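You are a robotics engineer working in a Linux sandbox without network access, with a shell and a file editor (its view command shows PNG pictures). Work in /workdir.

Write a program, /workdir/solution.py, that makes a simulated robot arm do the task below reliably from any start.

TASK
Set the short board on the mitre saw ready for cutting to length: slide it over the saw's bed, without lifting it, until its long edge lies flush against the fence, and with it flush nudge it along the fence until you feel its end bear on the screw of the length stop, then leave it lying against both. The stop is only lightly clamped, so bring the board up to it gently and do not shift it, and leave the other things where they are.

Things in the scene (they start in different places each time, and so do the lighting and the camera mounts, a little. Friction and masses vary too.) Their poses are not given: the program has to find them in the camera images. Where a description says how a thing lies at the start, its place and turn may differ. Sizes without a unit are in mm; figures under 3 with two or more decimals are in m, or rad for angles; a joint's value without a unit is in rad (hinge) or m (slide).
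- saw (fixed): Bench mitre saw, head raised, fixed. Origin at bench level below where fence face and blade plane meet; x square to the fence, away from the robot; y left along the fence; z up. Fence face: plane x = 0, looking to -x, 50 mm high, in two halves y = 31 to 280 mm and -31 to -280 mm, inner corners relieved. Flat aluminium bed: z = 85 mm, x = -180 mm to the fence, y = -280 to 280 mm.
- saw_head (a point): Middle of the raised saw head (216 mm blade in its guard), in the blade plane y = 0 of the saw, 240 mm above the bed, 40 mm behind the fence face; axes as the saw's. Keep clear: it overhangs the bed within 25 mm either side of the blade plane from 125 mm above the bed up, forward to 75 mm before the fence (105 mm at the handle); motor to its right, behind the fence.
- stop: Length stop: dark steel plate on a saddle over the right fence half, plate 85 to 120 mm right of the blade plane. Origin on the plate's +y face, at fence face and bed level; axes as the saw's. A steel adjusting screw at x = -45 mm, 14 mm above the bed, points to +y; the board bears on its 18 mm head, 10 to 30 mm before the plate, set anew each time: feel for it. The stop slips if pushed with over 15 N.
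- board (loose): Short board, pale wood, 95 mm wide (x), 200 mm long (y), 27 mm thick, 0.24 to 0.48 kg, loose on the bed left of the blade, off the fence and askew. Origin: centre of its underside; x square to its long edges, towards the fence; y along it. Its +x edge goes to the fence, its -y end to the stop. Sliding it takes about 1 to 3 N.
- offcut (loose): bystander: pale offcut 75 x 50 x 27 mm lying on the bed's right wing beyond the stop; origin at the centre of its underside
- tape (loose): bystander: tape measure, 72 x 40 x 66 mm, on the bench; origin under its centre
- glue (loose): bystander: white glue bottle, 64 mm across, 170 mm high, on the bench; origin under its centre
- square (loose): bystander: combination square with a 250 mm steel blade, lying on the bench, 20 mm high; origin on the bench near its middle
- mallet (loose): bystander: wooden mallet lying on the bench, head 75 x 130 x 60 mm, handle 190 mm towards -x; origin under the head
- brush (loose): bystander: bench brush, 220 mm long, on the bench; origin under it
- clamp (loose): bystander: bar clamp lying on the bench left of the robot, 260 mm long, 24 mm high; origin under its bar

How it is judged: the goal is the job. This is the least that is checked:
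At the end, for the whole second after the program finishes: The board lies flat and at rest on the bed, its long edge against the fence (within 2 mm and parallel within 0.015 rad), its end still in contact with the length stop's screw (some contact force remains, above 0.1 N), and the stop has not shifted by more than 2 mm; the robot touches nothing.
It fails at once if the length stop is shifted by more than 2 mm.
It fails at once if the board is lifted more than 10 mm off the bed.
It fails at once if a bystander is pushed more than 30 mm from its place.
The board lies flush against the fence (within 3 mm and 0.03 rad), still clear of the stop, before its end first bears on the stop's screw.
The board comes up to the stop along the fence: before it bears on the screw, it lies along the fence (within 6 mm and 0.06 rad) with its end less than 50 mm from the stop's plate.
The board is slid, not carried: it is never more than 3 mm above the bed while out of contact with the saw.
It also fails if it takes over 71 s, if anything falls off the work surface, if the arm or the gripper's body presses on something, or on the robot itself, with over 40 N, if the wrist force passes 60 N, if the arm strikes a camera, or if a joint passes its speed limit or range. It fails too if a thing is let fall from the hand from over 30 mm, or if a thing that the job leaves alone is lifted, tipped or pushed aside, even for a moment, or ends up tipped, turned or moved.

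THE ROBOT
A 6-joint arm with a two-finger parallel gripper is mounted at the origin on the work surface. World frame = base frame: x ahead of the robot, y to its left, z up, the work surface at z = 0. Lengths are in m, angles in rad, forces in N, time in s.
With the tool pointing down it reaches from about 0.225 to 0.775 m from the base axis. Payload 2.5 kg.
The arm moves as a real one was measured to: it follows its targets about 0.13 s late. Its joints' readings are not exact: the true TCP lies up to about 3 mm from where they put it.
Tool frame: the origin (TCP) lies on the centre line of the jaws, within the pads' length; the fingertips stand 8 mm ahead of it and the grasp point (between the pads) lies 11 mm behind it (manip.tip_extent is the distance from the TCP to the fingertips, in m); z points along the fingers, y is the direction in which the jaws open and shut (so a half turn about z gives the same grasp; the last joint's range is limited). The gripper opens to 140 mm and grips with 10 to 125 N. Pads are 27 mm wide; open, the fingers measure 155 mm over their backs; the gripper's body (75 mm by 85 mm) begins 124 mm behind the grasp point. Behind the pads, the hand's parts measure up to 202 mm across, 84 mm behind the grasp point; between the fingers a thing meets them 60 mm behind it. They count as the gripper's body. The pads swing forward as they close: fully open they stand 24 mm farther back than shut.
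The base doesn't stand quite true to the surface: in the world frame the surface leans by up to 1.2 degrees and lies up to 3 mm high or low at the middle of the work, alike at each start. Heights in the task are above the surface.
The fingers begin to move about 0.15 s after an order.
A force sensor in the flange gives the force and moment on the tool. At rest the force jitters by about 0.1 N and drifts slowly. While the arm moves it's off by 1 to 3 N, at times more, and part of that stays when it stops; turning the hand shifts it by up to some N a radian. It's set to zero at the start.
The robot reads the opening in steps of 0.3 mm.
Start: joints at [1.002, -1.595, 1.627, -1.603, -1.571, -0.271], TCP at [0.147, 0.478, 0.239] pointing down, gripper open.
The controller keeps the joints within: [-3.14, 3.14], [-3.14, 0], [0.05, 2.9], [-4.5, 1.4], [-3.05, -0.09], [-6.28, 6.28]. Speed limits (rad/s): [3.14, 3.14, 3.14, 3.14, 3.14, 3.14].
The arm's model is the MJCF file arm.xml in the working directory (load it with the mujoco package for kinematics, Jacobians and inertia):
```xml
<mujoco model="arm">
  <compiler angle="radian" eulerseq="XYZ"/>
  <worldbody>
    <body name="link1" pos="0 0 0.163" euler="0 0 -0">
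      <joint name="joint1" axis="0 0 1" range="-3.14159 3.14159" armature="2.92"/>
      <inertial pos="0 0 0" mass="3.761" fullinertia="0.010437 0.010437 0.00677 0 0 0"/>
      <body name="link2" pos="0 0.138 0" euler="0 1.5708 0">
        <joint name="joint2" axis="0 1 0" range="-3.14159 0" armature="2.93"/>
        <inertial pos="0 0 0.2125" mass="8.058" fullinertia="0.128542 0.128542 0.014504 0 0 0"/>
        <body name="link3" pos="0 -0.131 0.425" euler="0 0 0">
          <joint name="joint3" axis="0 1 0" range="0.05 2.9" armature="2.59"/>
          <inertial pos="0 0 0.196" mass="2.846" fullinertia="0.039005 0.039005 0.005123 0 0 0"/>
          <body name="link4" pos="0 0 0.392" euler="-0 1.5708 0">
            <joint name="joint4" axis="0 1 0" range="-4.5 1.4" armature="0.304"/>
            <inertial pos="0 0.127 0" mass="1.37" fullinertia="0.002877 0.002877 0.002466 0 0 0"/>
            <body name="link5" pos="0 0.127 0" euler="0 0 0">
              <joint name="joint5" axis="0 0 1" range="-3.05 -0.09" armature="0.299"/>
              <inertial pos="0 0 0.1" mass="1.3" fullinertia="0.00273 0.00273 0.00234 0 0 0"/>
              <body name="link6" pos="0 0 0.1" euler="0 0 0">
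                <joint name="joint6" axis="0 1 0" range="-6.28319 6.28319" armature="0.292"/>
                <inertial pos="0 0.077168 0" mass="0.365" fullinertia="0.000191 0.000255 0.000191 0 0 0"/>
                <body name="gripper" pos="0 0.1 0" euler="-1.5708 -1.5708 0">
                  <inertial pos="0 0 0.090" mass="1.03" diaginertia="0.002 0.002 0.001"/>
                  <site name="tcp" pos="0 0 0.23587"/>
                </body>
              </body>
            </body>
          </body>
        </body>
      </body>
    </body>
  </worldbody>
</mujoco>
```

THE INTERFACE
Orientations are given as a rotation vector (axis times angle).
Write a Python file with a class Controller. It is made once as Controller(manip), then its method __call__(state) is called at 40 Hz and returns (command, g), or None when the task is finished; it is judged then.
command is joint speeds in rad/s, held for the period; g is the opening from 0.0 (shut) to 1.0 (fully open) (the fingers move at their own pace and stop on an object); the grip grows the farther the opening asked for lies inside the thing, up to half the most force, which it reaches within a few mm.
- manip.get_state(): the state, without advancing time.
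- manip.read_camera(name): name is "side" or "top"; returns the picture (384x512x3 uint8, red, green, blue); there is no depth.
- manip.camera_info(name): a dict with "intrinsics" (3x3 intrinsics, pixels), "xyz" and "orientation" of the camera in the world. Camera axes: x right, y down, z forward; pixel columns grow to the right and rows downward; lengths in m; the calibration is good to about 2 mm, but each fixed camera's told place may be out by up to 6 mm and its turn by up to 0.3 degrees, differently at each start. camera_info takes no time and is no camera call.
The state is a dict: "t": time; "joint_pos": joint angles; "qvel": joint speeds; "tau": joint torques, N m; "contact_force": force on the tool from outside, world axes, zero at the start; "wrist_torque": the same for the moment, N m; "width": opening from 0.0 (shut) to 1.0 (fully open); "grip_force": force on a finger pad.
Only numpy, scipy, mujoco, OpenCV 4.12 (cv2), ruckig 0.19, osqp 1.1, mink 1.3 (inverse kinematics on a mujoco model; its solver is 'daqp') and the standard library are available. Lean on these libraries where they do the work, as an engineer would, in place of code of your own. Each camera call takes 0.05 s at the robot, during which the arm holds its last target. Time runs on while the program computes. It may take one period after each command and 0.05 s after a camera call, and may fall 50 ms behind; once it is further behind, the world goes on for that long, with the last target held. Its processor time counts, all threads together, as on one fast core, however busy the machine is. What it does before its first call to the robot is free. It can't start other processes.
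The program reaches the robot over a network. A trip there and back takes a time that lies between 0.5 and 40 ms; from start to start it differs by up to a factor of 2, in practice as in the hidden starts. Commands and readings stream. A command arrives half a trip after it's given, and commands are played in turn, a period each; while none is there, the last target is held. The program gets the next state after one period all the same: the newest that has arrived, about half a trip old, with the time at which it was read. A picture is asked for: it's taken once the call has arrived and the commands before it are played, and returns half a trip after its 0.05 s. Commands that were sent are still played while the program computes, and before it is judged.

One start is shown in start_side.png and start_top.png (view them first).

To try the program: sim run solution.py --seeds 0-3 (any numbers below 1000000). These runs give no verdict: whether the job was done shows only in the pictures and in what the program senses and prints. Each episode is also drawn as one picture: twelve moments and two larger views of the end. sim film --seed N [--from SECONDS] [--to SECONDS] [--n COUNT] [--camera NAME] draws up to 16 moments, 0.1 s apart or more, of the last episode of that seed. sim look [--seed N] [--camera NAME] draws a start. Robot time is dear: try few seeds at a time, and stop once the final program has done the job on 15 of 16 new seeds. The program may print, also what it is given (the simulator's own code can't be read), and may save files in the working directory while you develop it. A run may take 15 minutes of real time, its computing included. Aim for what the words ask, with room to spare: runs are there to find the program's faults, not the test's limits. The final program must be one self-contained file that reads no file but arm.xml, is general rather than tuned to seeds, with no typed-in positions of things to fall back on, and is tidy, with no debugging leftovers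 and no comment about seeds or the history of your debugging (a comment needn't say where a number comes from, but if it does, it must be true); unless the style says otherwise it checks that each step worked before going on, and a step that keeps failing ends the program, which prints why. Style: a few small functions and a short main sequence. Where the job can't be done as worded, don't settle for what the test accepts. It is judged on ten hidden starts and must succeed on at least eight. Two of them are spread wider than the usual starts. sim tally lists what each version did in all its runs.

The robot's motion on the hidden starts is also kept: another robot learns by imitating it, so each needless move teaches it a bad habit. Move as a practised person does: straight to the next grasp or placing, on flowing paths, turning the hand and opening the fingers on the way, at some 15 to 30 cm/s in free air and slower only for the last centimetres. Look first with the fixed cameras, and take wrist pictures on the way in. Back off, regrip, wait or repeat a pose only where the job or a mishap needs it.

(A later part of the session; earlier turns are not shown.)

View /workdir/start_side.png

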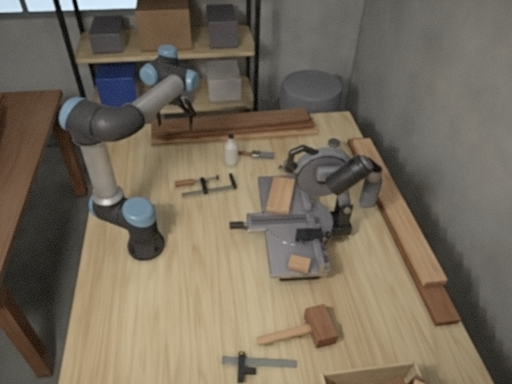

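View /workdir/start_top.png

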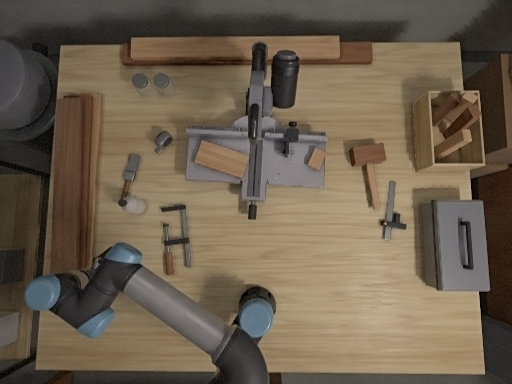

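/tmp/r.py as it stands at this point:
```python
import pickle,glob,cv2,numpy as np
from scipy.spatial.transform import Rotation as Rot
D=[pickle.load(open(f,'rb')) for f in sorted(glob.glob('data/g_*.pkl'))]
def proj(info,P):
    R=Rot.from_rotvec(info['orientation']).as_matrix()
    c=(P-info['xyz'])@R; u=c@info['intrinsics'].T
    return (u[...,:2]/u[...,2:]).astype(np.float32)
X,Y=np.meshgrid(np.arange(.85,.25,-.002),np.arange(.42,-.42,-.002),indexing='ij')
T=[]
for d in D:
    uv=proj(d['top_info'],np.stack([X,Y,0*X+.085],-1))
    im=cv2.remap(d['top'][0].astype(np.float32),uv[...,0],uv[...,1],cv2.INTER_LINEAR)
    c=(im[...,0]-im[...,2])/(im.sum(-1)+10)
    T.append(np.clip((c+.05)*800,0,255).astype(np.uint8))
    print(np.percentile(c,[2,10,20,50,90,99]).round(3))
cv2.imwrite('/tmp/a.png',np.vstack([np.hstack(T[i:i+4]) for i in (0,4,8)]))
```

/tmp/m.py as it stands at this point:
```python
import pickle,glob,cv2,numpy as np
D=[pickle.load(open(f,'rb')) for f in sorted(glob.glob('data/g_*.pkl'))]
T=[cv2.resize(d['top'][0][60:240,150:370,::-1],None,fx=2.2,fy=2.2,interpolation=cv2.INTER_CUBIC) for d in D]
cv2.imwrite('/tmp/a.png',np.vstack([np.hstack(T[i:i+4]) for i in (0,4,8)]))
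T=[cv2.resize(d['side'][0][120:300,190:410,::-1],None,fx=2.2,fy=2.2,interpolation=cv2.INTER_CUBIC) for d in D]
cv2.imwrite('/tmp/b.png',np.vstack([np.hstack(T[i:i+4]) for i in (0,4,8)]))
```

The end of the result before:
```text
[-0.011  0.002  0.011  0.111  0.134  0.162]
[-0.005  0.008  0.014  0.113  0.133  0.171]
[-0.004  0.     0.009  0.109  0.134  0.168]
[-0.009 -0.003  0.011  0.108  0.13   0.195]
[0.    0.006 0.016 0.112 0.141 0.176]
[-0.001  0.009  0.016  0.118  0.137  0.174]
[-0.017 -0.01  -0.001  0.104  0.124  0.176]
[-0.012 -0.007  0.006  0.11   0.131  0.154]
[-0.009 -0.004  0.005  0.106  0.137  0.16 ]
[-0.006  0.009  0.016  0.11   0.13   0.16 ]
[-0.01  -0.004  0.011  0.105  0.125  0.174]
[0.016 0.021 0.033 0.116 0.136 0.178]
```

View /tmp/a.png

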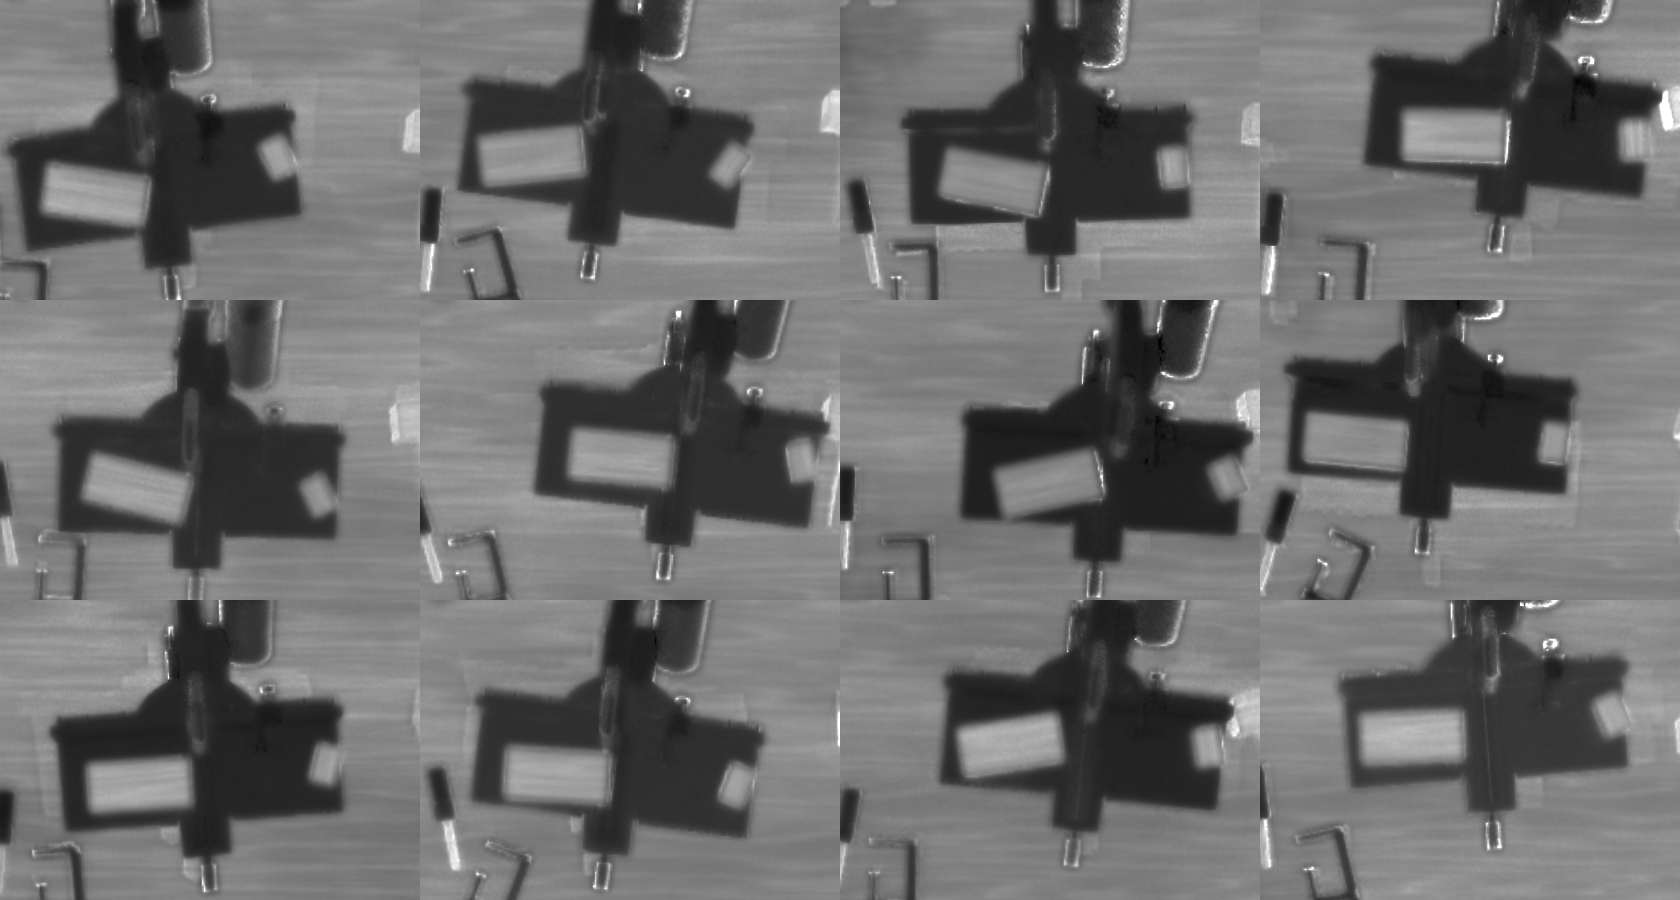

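```bash
cd /workdir; cat > vis.py <<'E'
import numpy as np, cv2
from scipy.optimize import minimize
from scipy.spatial.transform import Rotation
BED_Z=.085; BED_DEPTH=.18; BED_HALF=.28
BOARD_W,BOARD_L,BOARD_T=.095,.2,.027

def place(pose, pts):
    """Points (..., 3) of the planar frame pose = (x, y, yaw), in that frame's parent."""
    c, s = np.cos(pose[2]), np.sin(pose[2])
    return np.asarray(pts) @ np.array([[c, s, 0], [-s, c, 0], [0, 0, 1]]) + [pose[0], pose[1], 0]

class View:
    def __init__(self, rgb, info):
        self.info=info
        rgb = rgb.astype(np.float32)
        self.rgb=rgb
        self.light = rgb.mean(2)
        tint = (rgb[..., 0] - rgb[..., 2]) / (3 * cv2.GaussianBlur(self.light, (0, 0), 1.0) + 10)
        self.tint = tint
        self.xyz = np.asarray(info['xyz'])
        self.matrix = info['intrinsics'] @ Rotation.from_rotvec(info['orientation']).as_matrix().T
    def sample(self, layer, pts):
        uvw = (pts - self.xyz) @ self.matrix.T
        uv = (uvw[..., :2] / uvw[..., 2:]).astype(np.float32)
        return cv2.remap(layer, uv, None, cv2.INTER_LINEAR, borderMode=cv2.BORDER_REPLICATE)

def grid(xs, ys, z):
    x, y = np.meshgrid(xs, ys, indexing='ij')
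    return np.stack([x, y, np.full_like(x, z)], -1)

def edges(*lines):
    inner=[];outer=[]
    for a,b,z in lines:
        a=np.array([*a,z]);b=np.array([*b,z]);L=np.linalg.norm(b-a)
        n=np.cross((b-a)/L,[0,0,1])
        p=np.linspace(a,b,int(L/.005))
        inner.append(p);outer.append(np.tile(n,(len(p),1)))
    return np.vstack(inner),np.vstack(outer)
def contrast(view,layer,pose,outline,offs):
    p,n=outline
    o=np.array(offs)[:,None,None]
    return (view.sample(layer,place(pose,p+o*n))-view.sample(layer,place(pose,p-o*n))).mean(0)
def refine(view,layer,pose,outline):
    sc=np.array([.005,.005,.03])
    for offs in ([.005,.01,.015],[.002,.004,.006]):
        r=minimize(lambda d:-contrast(view,layer,pose+d*sc,outline,offs).mean(),np.zeros(3),method='Nelder-Mead',options=dict(initial_simplex=np.vstack([np.zeros(3),np.eye(3)]),xatol=.03,fatol=1e-3))
        pose=pose+r.x*sc
    return pose,-r.fun
def find_saw(view):
    wood=np.clip(view.tint/.1,0,1)
    step=.008
    xs=np.arange(.15,1.0,step);ys=np.arange(-.6,.6,step)
    top=view.sample(wood,grid(xs,ys,BED_Z))
    g=grid(np.arange(-40,11)*step,np.arange(-42,43)*step,0)
    best=(-1,)
    for yaw in np.arange(-.5,.51,.04):
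        x,y,_=np.moveaxis(place((0,0,-yaw),g),-1,0)
        bed=(x>-BED_DEPTH)&(x<.02)&(abs(y)<BED_HALF)|(x>-.265)&(x<0)&(abs(y)<.048)
        sc=cv2.matchTemplate(top,1-bed.astype(np.float32),cv2.TM_CCOEFF_NORMED)
        i,j=np.unravel_index(sc.argmax(),sc.shape)
        best=max(best,(sc[i,j],xs[i+40],ys[j+42],yaw))
    z=BED_Z
    out=edges(((-.02,.28),(-.17,.28),z),((-.18,.27),(-.18,.06),z),((-.195,.048),(-.255,.048),z),((-.255,-.048),(-.195,-.048),z),((-.18,-.06),(-.18,-.27),z),((-.17,-.28),(-.02,-.28),z))
    return (*refine(view,wood,np.array(best[1:]),out),best)
E
cat > /tmp/r.py <<'E'
import sys;sys.path.insert(0,'/workdir')
import pickle,glob,time
from vis import *
D=[pickle.load(open(f,'rb')) for f in sorted(glob.glob('data/g_*.pkl'))]
T=[];S=[];W=[]
for d in D:
    v=View(np.mean(d['top'],0),d['top_info']);t=time.process_time()
    p,q,b=find_saw(v);print(p.round(4),round(q,2),np.round(b,3),round(time.process_time()-t,3),d['top_info']['xyz'].round(3))
    g=place(p,grid(np.arange(.1,-.3,-.001),np.arange(.32,-.32,-.001),.085))
    T.append(v.sample(v.rgb,g));W.append(v.sample(v.tint,g))
    s=View(np.mean(d['side'],0),d['side_info']);S.append(s.sample(s.rgb,g))
def mark(a):
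    a=cv2.resize(a,None,fx=2,fy=2).clip(0,255).astype(np.uint8)[...,::-1].copy()
    for x in (0,-.18):a[int((.1-x)*2000),::4]=(0,0,255)
    for y in (0,.28,-.28,.048,-.048):a[::4,int((.32-y)*2000)]=(0,0,255)
    return a
cv2.imwrite('/tmp/a.png',np.vstack([mark(np.mean(T,0)),mark(np.mean(S,0))]))
T=[cv2.resize(t[30:210,350:500],None,fx=3,fy=3)[...,::-1] for t in T]
cv2.imwrite('/tmp/b.png',np.vstack([np.hstack(T[i:i+4]) for i in (0,4,8)]))
E
python /tmp/r.py
```

View /tmp/a.png

View /tmp/b.png

```text
[ 0.6502  0.0234 -0.2332] 0.15 [ 0.614  0.598 -0.024 -0.46 ] 0.285 [ 0.244 -0.013  1.349]
[ 0.6098  0.0441 -0.1361] 0.44 [ 0.644  0.654 -0.048 -0.5  ] 0.314 [ 0.261 -0.023  1.328]
[ 0.6567 -0.1088 -0.3244] 0.13 [ 0.629  0.622 -0.128 -0.46 ] 0.283 [ 0.268 -0.013  1.355]
[ 0.6654 -0.0849 -0.1196] 0.39 [ 0.621  0.686 -0.088 -0.14 ] 0.274 [0.255 0.004 1.354]
[ 0.6264 -0.0853 -0.3953] 0.11 [ 0.65   0.598 -0.104 -0.5  ] 0.282 [ 0.281 -0.027  1.343]
[ 0.6077 -0.1048 -0.1274] 0.43 [ 0.631  0.622 -0.104 -0.1  ] 0.27 [ 0.245 -0.026  1.352]
[ 0.5752 -0.1081 -0.0651] 0.41 [ 0.646  0.59  -0.112 -0.1  ] 0.268 [ 2.54e-01 -1.00e-03  1.34e+00]
[ 0.7157  0.0063 -0.3515] 0.11 [ 0.668  0.71  -0.016 -0.46 ] 0.302 [ 0.241 -0.022  1.333]
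[0.5851 0.0257 0.0732] 0.42 [0.618 0.598 0.032 0.1  ] 0.276 [ 0.276 -0.004  1.345]
[ 0.6282 -0.0972 -0.4577] 0.08 [ 0.658  0.622 -0.088 -0.5  ] 0.295 [ 0.25  -0.021  1.359]
[ 0.6849 -0.1121 -0.366 ] 0.1 [ 0.63   0.678 -0.16  -0.5  ] 0.267 [ 0.28  -0.023  1.359]
[ 0.6749 -0.025   0.0732] 0.33 [ 0.616  0.686 -0.024  0.06 ] 0.261 [ 0.254 -0.014  1.354]
[ WARN:0@8.984] global loadsave.cpp:1063 imwrite_ Unsupported depth image for selected encoder is fallbacked to CV_8U.
```

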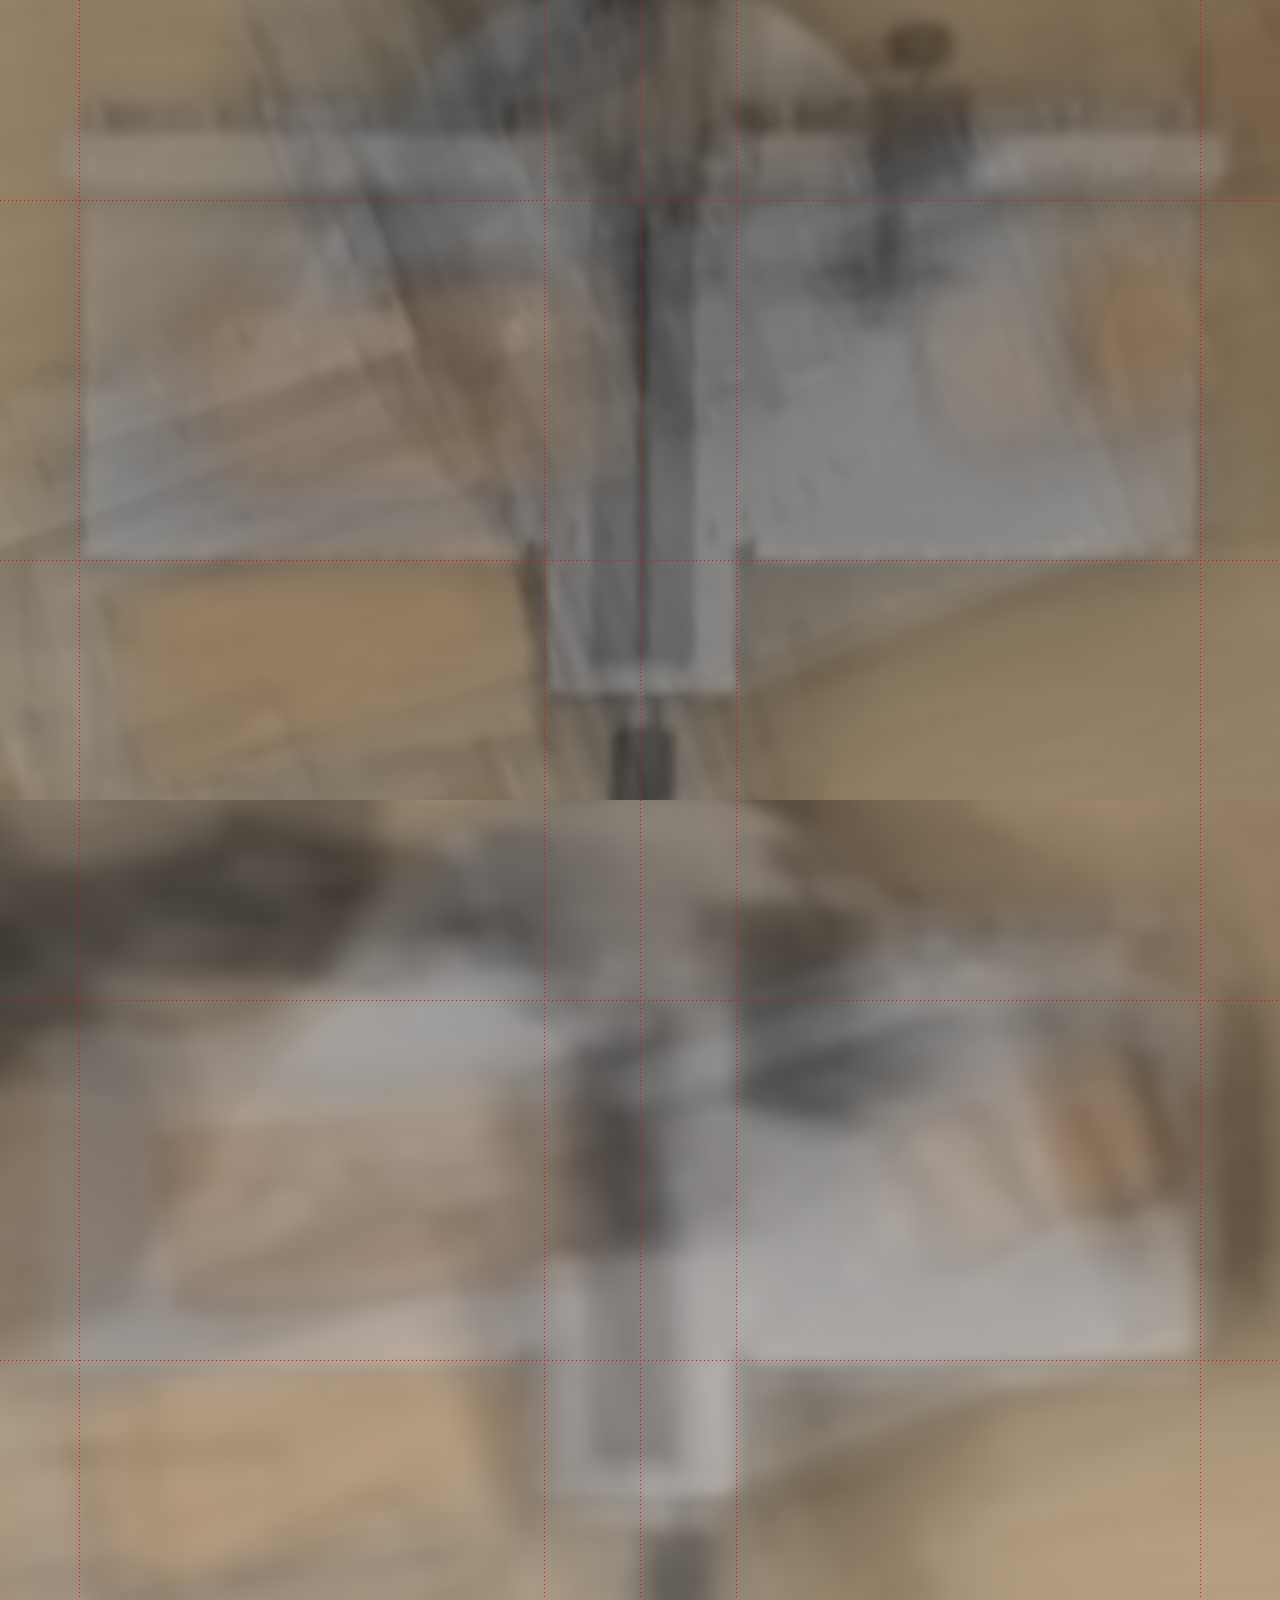

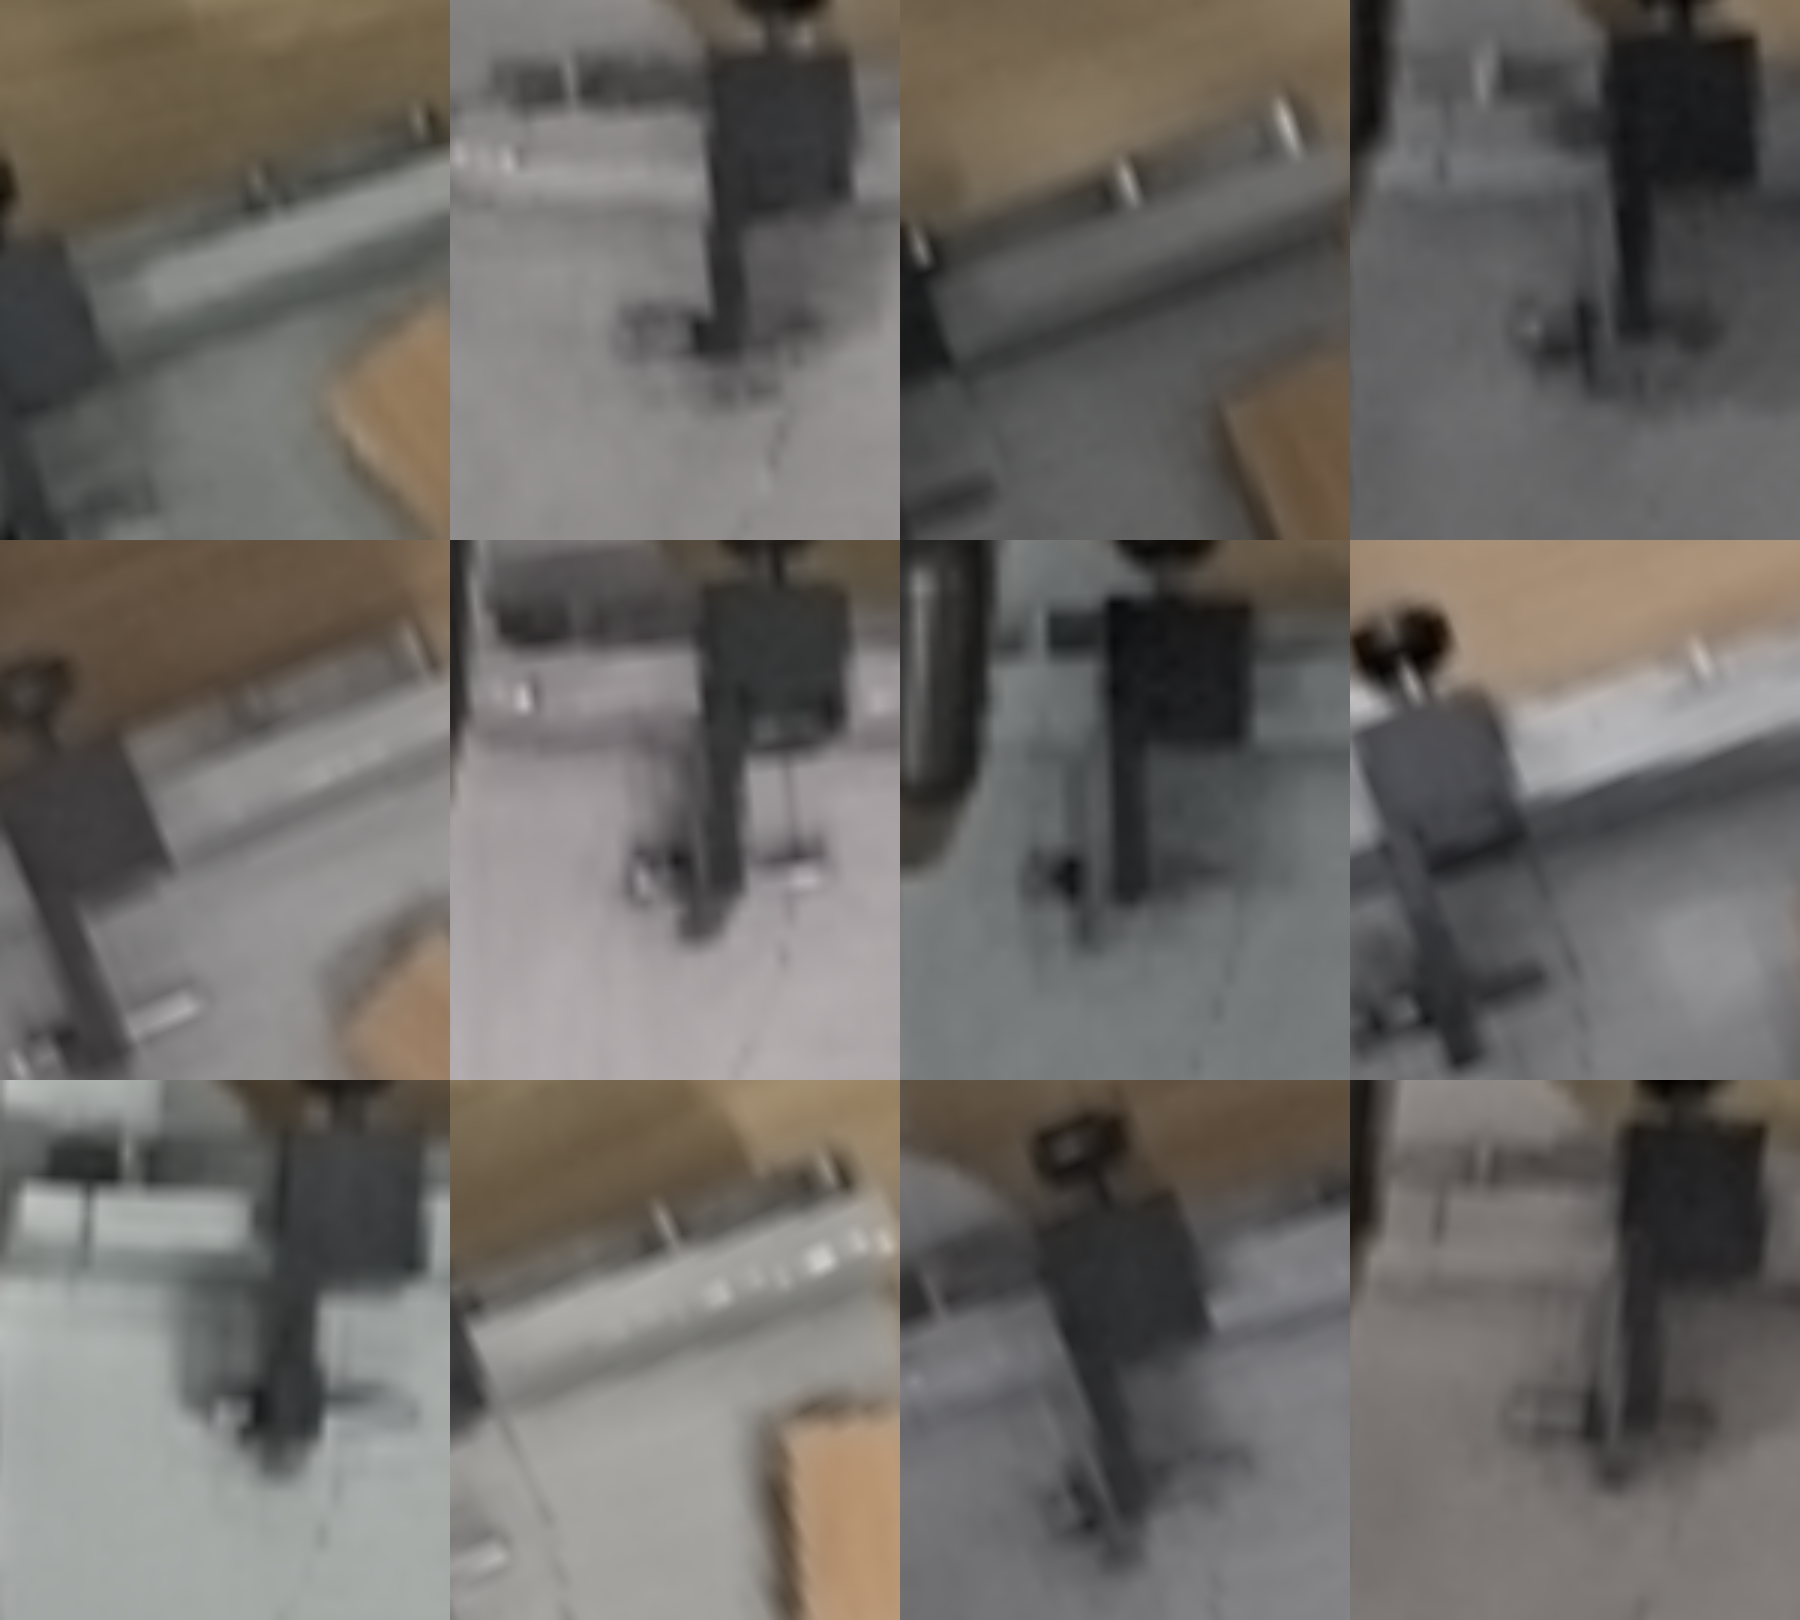

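```bash
cd /workdir; cat > vis.py <<'E'
import numpy as np, cv2
from scipy.optimize import minimize
from scipy.spatial.transform import Rotation
BED_Z=.085; BED_DEPTH=.18; BED_HALF=.28
BOARD_W,BOARD_L,BOARD_T=.095,.2,.027
NOSE_HALF=.047

def place(pose, pts):
    """Points (..., 3) of the planar frame pose = (x, y, yaw), in that frame's parent."""
    c, s = np.cos(pose[2]), np.sin(pose[2])
    return np.asarray(pts) @ np.array([[c, s, 0], [-s, c, 0], [0, 0, 1]]) + [pose[0], pose[1], 0]

class View:
    def __init__(self, rgb, info):
        rgb = rgb.astype(np.float32)
        self.rgb=rgb
        self.light = rgb.mean(2)
        self.tint = (rgb[..., 0] - rgb[..., 2]) / (3 * cv2.GaussianBlur(self.light, (0, 0), 1.0) + 10)
        self.xyz = np.asarray(info['xyz'])
        self.matrix = info['intrinsics'] @ Rotation.from_rotvec(info['orientation']).as_matrix().T
    def sample(self, layer, pts):
        uvw = (pts - self.xyz) @ self.matrix.T
        uv = (uvw[..., :2] / uvw[..., 2:]).astype(np.float32)
        return cv2.remap(layer, uv, None, cv2.INTER_LINEAR, borderMode=cv2.BORDER_REPLICATE)

def grid(xs, ys, z):
    x, y = np.meshgrid(xs, ys, indexing='ij')
    return np.stack([x, y, np.full_like(x, z)], -1)

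def outline(*lines):
    pts, normals = [], []
    for a, b, z in lines:
        a, b = np.array([*a, z]), np.array([*b, z])
        length = np.linalg.norm(b - a)
        pts.append(np.linspace(a, b, int(length / .005)))
        normals.append(np.tile(np.cross((b - a) / length, [0, 0, 1]), (len(pts[-1]), 1)))
    return np.vstack(pts), np.vstack(normals)

def fit(view, layer, shape, frame, xs, ys, yaws):
    pts, normals = shape
    step = xs[1]-xs[0]
    r = int(np.linalg.norm(pts[:, :2], axis=1).max() / step) + 4
    pad = lambda a: a[0] + step * np.arange(-r, len(a) + r)
    flat = view.sample(layer, place(frame, grid(pad(xs), pad(ys), pts[:, 2].mean())))
    best = (-np.inf,)
    for yaw in yaws:
        kernel = np.zeros((2 * r + 1, 2 * r + 1), np.float32)
        for side in (1, -1):
            cell = np.rint(place((0, 0, yaw), pts + side * .009 * normals) / step).astype(int) + r
            np.add.at(kernel, (cell[:, 0], cell[:, 1]), side)
        score = cv2.matchTemplate(flat, kernel, cv2.TM_CCORR)
        i, j = np.unravel_index(score.argmax(), score.shape)
        best = max(best, (score[i, j], xs[i], ys[j], yaw))
    def contrast(pose, gaps=(.003, .006, .009)):
        off = np.array(gaps)[:, None, None] * normals
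        return np.mean(view.sample(layer, place(frame, place(pose, pts + off))) - view.sample(layer, place(frame, place(pose, pts - off))))
    start = np.array(best[1:]); scale = np.array([step, step, yaws[1] - yaws[0]])
    res = minimize(lambda d: -contrast(start + d * scale), np.zeros(3), method='Nelder-Mead',
                   options=dict(initial_simplex=np.eye(4, 3) - .25, xatol=.02, fatol=1e-3))
    pose = start + res.x * scale
    return pose, contrast(pose, [.009])

def find_saw(view):
    z=BED_Z;d=-BED_DEPTH;h=BED_HALF;n=NOSE_HALF
    shape=outline(((-.02,h),(d+.01,h),z),((d,h-.01),(d,n+.015),z),((d-.01,n),(d-.06,n),z),((d-.06,-n),(d-.01,-n),z),((d,-n-.015),(d,.01-h),z),((d+.01,-h),(-.02,-h),z))
    return fit(view,np.clip(view.tint/.12,0,1),shape,(0,0,0),np.arange(.35,.9,.008),np.arange(-.4,.4,.008),np.arange(-.6,.61,.04))
def find_board(view,saw):
    w,l,z=BOARD_W/2,BOARD_L/2,BED_Z+BOARD_T
    shape=outline(((w,-l),(w,l),z),((w,l),(-w,l),z),((-w,l),(-w,-l),z-BOARD_T),((-w,-l),(w,-l),z))
    return fit(view,-np.clip(view.tint/.16,0,1),shape,saw,np.arange(-.17,-.04,.005),np.arange(-.03,.25,.005),np.arange(-.8,.81,.05))
def find_stop(view,saw):
    ys=np.arange(-.06,-.19,-.001)
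    prof=np.log(view.sample(view.light,place(saw,grid(np.arange(.002,.02,.002),ys,BED_Z+.056)))+5).mean(0)
    return ys,prof
E
cat > /tmp/r.py <<'E'
import sys;sys.path.insert(0,'/workdir')
import pickle,glob,time
from vis import *
D=[pickle.load(open(f,'rb')) for f in sorted(glob.glob('data/g_*.pkl'))]
T=[];S=[];W=[];B=[];C=[]
for d in D:
    v=View(np.mean(d['top'],0),d['top_info']);t=time.process_time()
    p,q=find_saw(v);b,qb=find_board(v,p);print(p.round(4),round(q,2),np.round(b,4),round(qb,2),round(time.process_time()-t,3),d['top_info']['xyz'].round(3))
    g=place(p,grid(np.arange(.1,-.3,-.001),np.arange(.32,-.32,-.001),.085))
    T.append(v.sample(v.rgb,g));W.append(v.sample(v.rgb,g+[0,0,.056]))
    s=View(np.mean(d['side'],0),d['side_info']);S.append(s.sample(s.rgb,g))
    im=v.sample(v.rgb,place(p,place(b,grid(np.arange(.08,-.08,-.0005),np.arange(.12,-.12,-.0005),.112)))).astype(np.uint8)[...,::-1].copy()
    cv2.rectangle(im,(40,65),(440,255),(255,0,0));B.append(im)
    C.append(np.hstack([s.sample(s.rgb,place(p,np.stack([*np.meshgrid(np.arange(-.3,.2,.001),np.arange(.55,.05,-.001)),np.zeros((500,500))],-1)[...,[0,2,1]]))]))
def mark(a):
    a=cv2.resize(a,None,fx=2,fy=2).clip(0,255).astype(np.uint8)[...,::-1].copy()
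    for x in (0,-.18):a[int((.1-x)*2000),::4]=(0,0,255)
    for y in (0,.28,-.28,.048,-.048):a[::4,int((.32-y)*2000)]=(0,0,255)
    return a
c=cv2.resize(np.mean(C,0),(800,800)).astype(np.uint8)[...,::-1].copy()
for k in range(0,800,80):c[k,::4]=255;c[::4,k]=255
cv2.imwrite('/tmp/a.png',np.hstack([mark(np.mean(T,0)),c]))
T=[cv2.resize(t[50:200,350:500],None,fx=3,fy=3)[...,::-1].astype(np.uint8) for t in W]
for t in T: t[150,::3]=255;t[::3,(85-30)*3]=255;t[::3,(120-30)*3]=255
cv2.imwrite('/tmp/b.png',np.vstack([np.hstack(T[i:i+4]) for i in (0,4,8)]))
cv2.imwrite('/tmp/c.png',np.vstack([np.hstack(B[i:i+4]) for i in (0,4,8)]))
E
python /tmp/r.py
```

View /tmp/a.png

View /tmp/b.png

View /tmp/c.png

```text
[0.5627 0.1148 0.1304] 0.62 [-0.0898  0.1209 -0.2716] 0.62 0.616 [ 0.244 -0.013  1.349]
[ 0.6088  0.044  -0.1361] 0.7 [-0.093   0.1366  0.2411] 0.54 0.598 [ 0.261 -0.023  1.328]
[0.5865 0.0046 0.0267] 0.77 [-0.1018  0.1061 -0.228 ] 0.53 0.623 [ 0.268 -0.013  1.355]
[ 0.6653 -0.0849 -0.1173] 0.64 [-0.1046  0.0986  0.0831] 0.59 0.621 [0.255 0.004 1.354]
[ 0.5595  0.0211 -0.0307] 0.64 [-0.0918  0.1191 -0.2113] 0.58 0.625 [ 0.281 -0.027  1.343]
[ 0.6066 -0.1043 -0.1274] 0.71 [-0.0899  0.111   0.037 ] 0.57 0.63 [ 0.245 -0.026  1.352]
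[ 0.5748 -0.1082 -0.065 ] 0.66 [-0.099   0.1     0.2625] 0.52 0.611 [ 2.54e-01 -1.00e-03  1.34e+00]
[ 0.6625  0.0753 -0.0759] 0.78 [-0.111   0.1404 -0.0199] 0.61 0.622 [ 0.241 -0.022  1.333]
[0.5848 0.0257 0.0735] 0.67 [-0.0978  0.1208 -0.0062] 0.67 0.624 [ 0.276 -0.004  1.345]
[ 0.5883  0.0202 -0.1322] 0.58 [-0.1054  0.1121  0.0602] 0.52 0.611 [ 0.25  -0.021  1.359]
[ 0.6351 -0.0733 -0.1006] 0.61 [-0.0936  0.1421  0.2588] 0.67 0.625 [ 0.28  -0.023  1.359]
[ 0.6742 -0.0252  0.0728] 0.55 [-0.0918  0.1455 -0.0346] 0.59 0.643 [ 0.254 -0.014  1.354]
```

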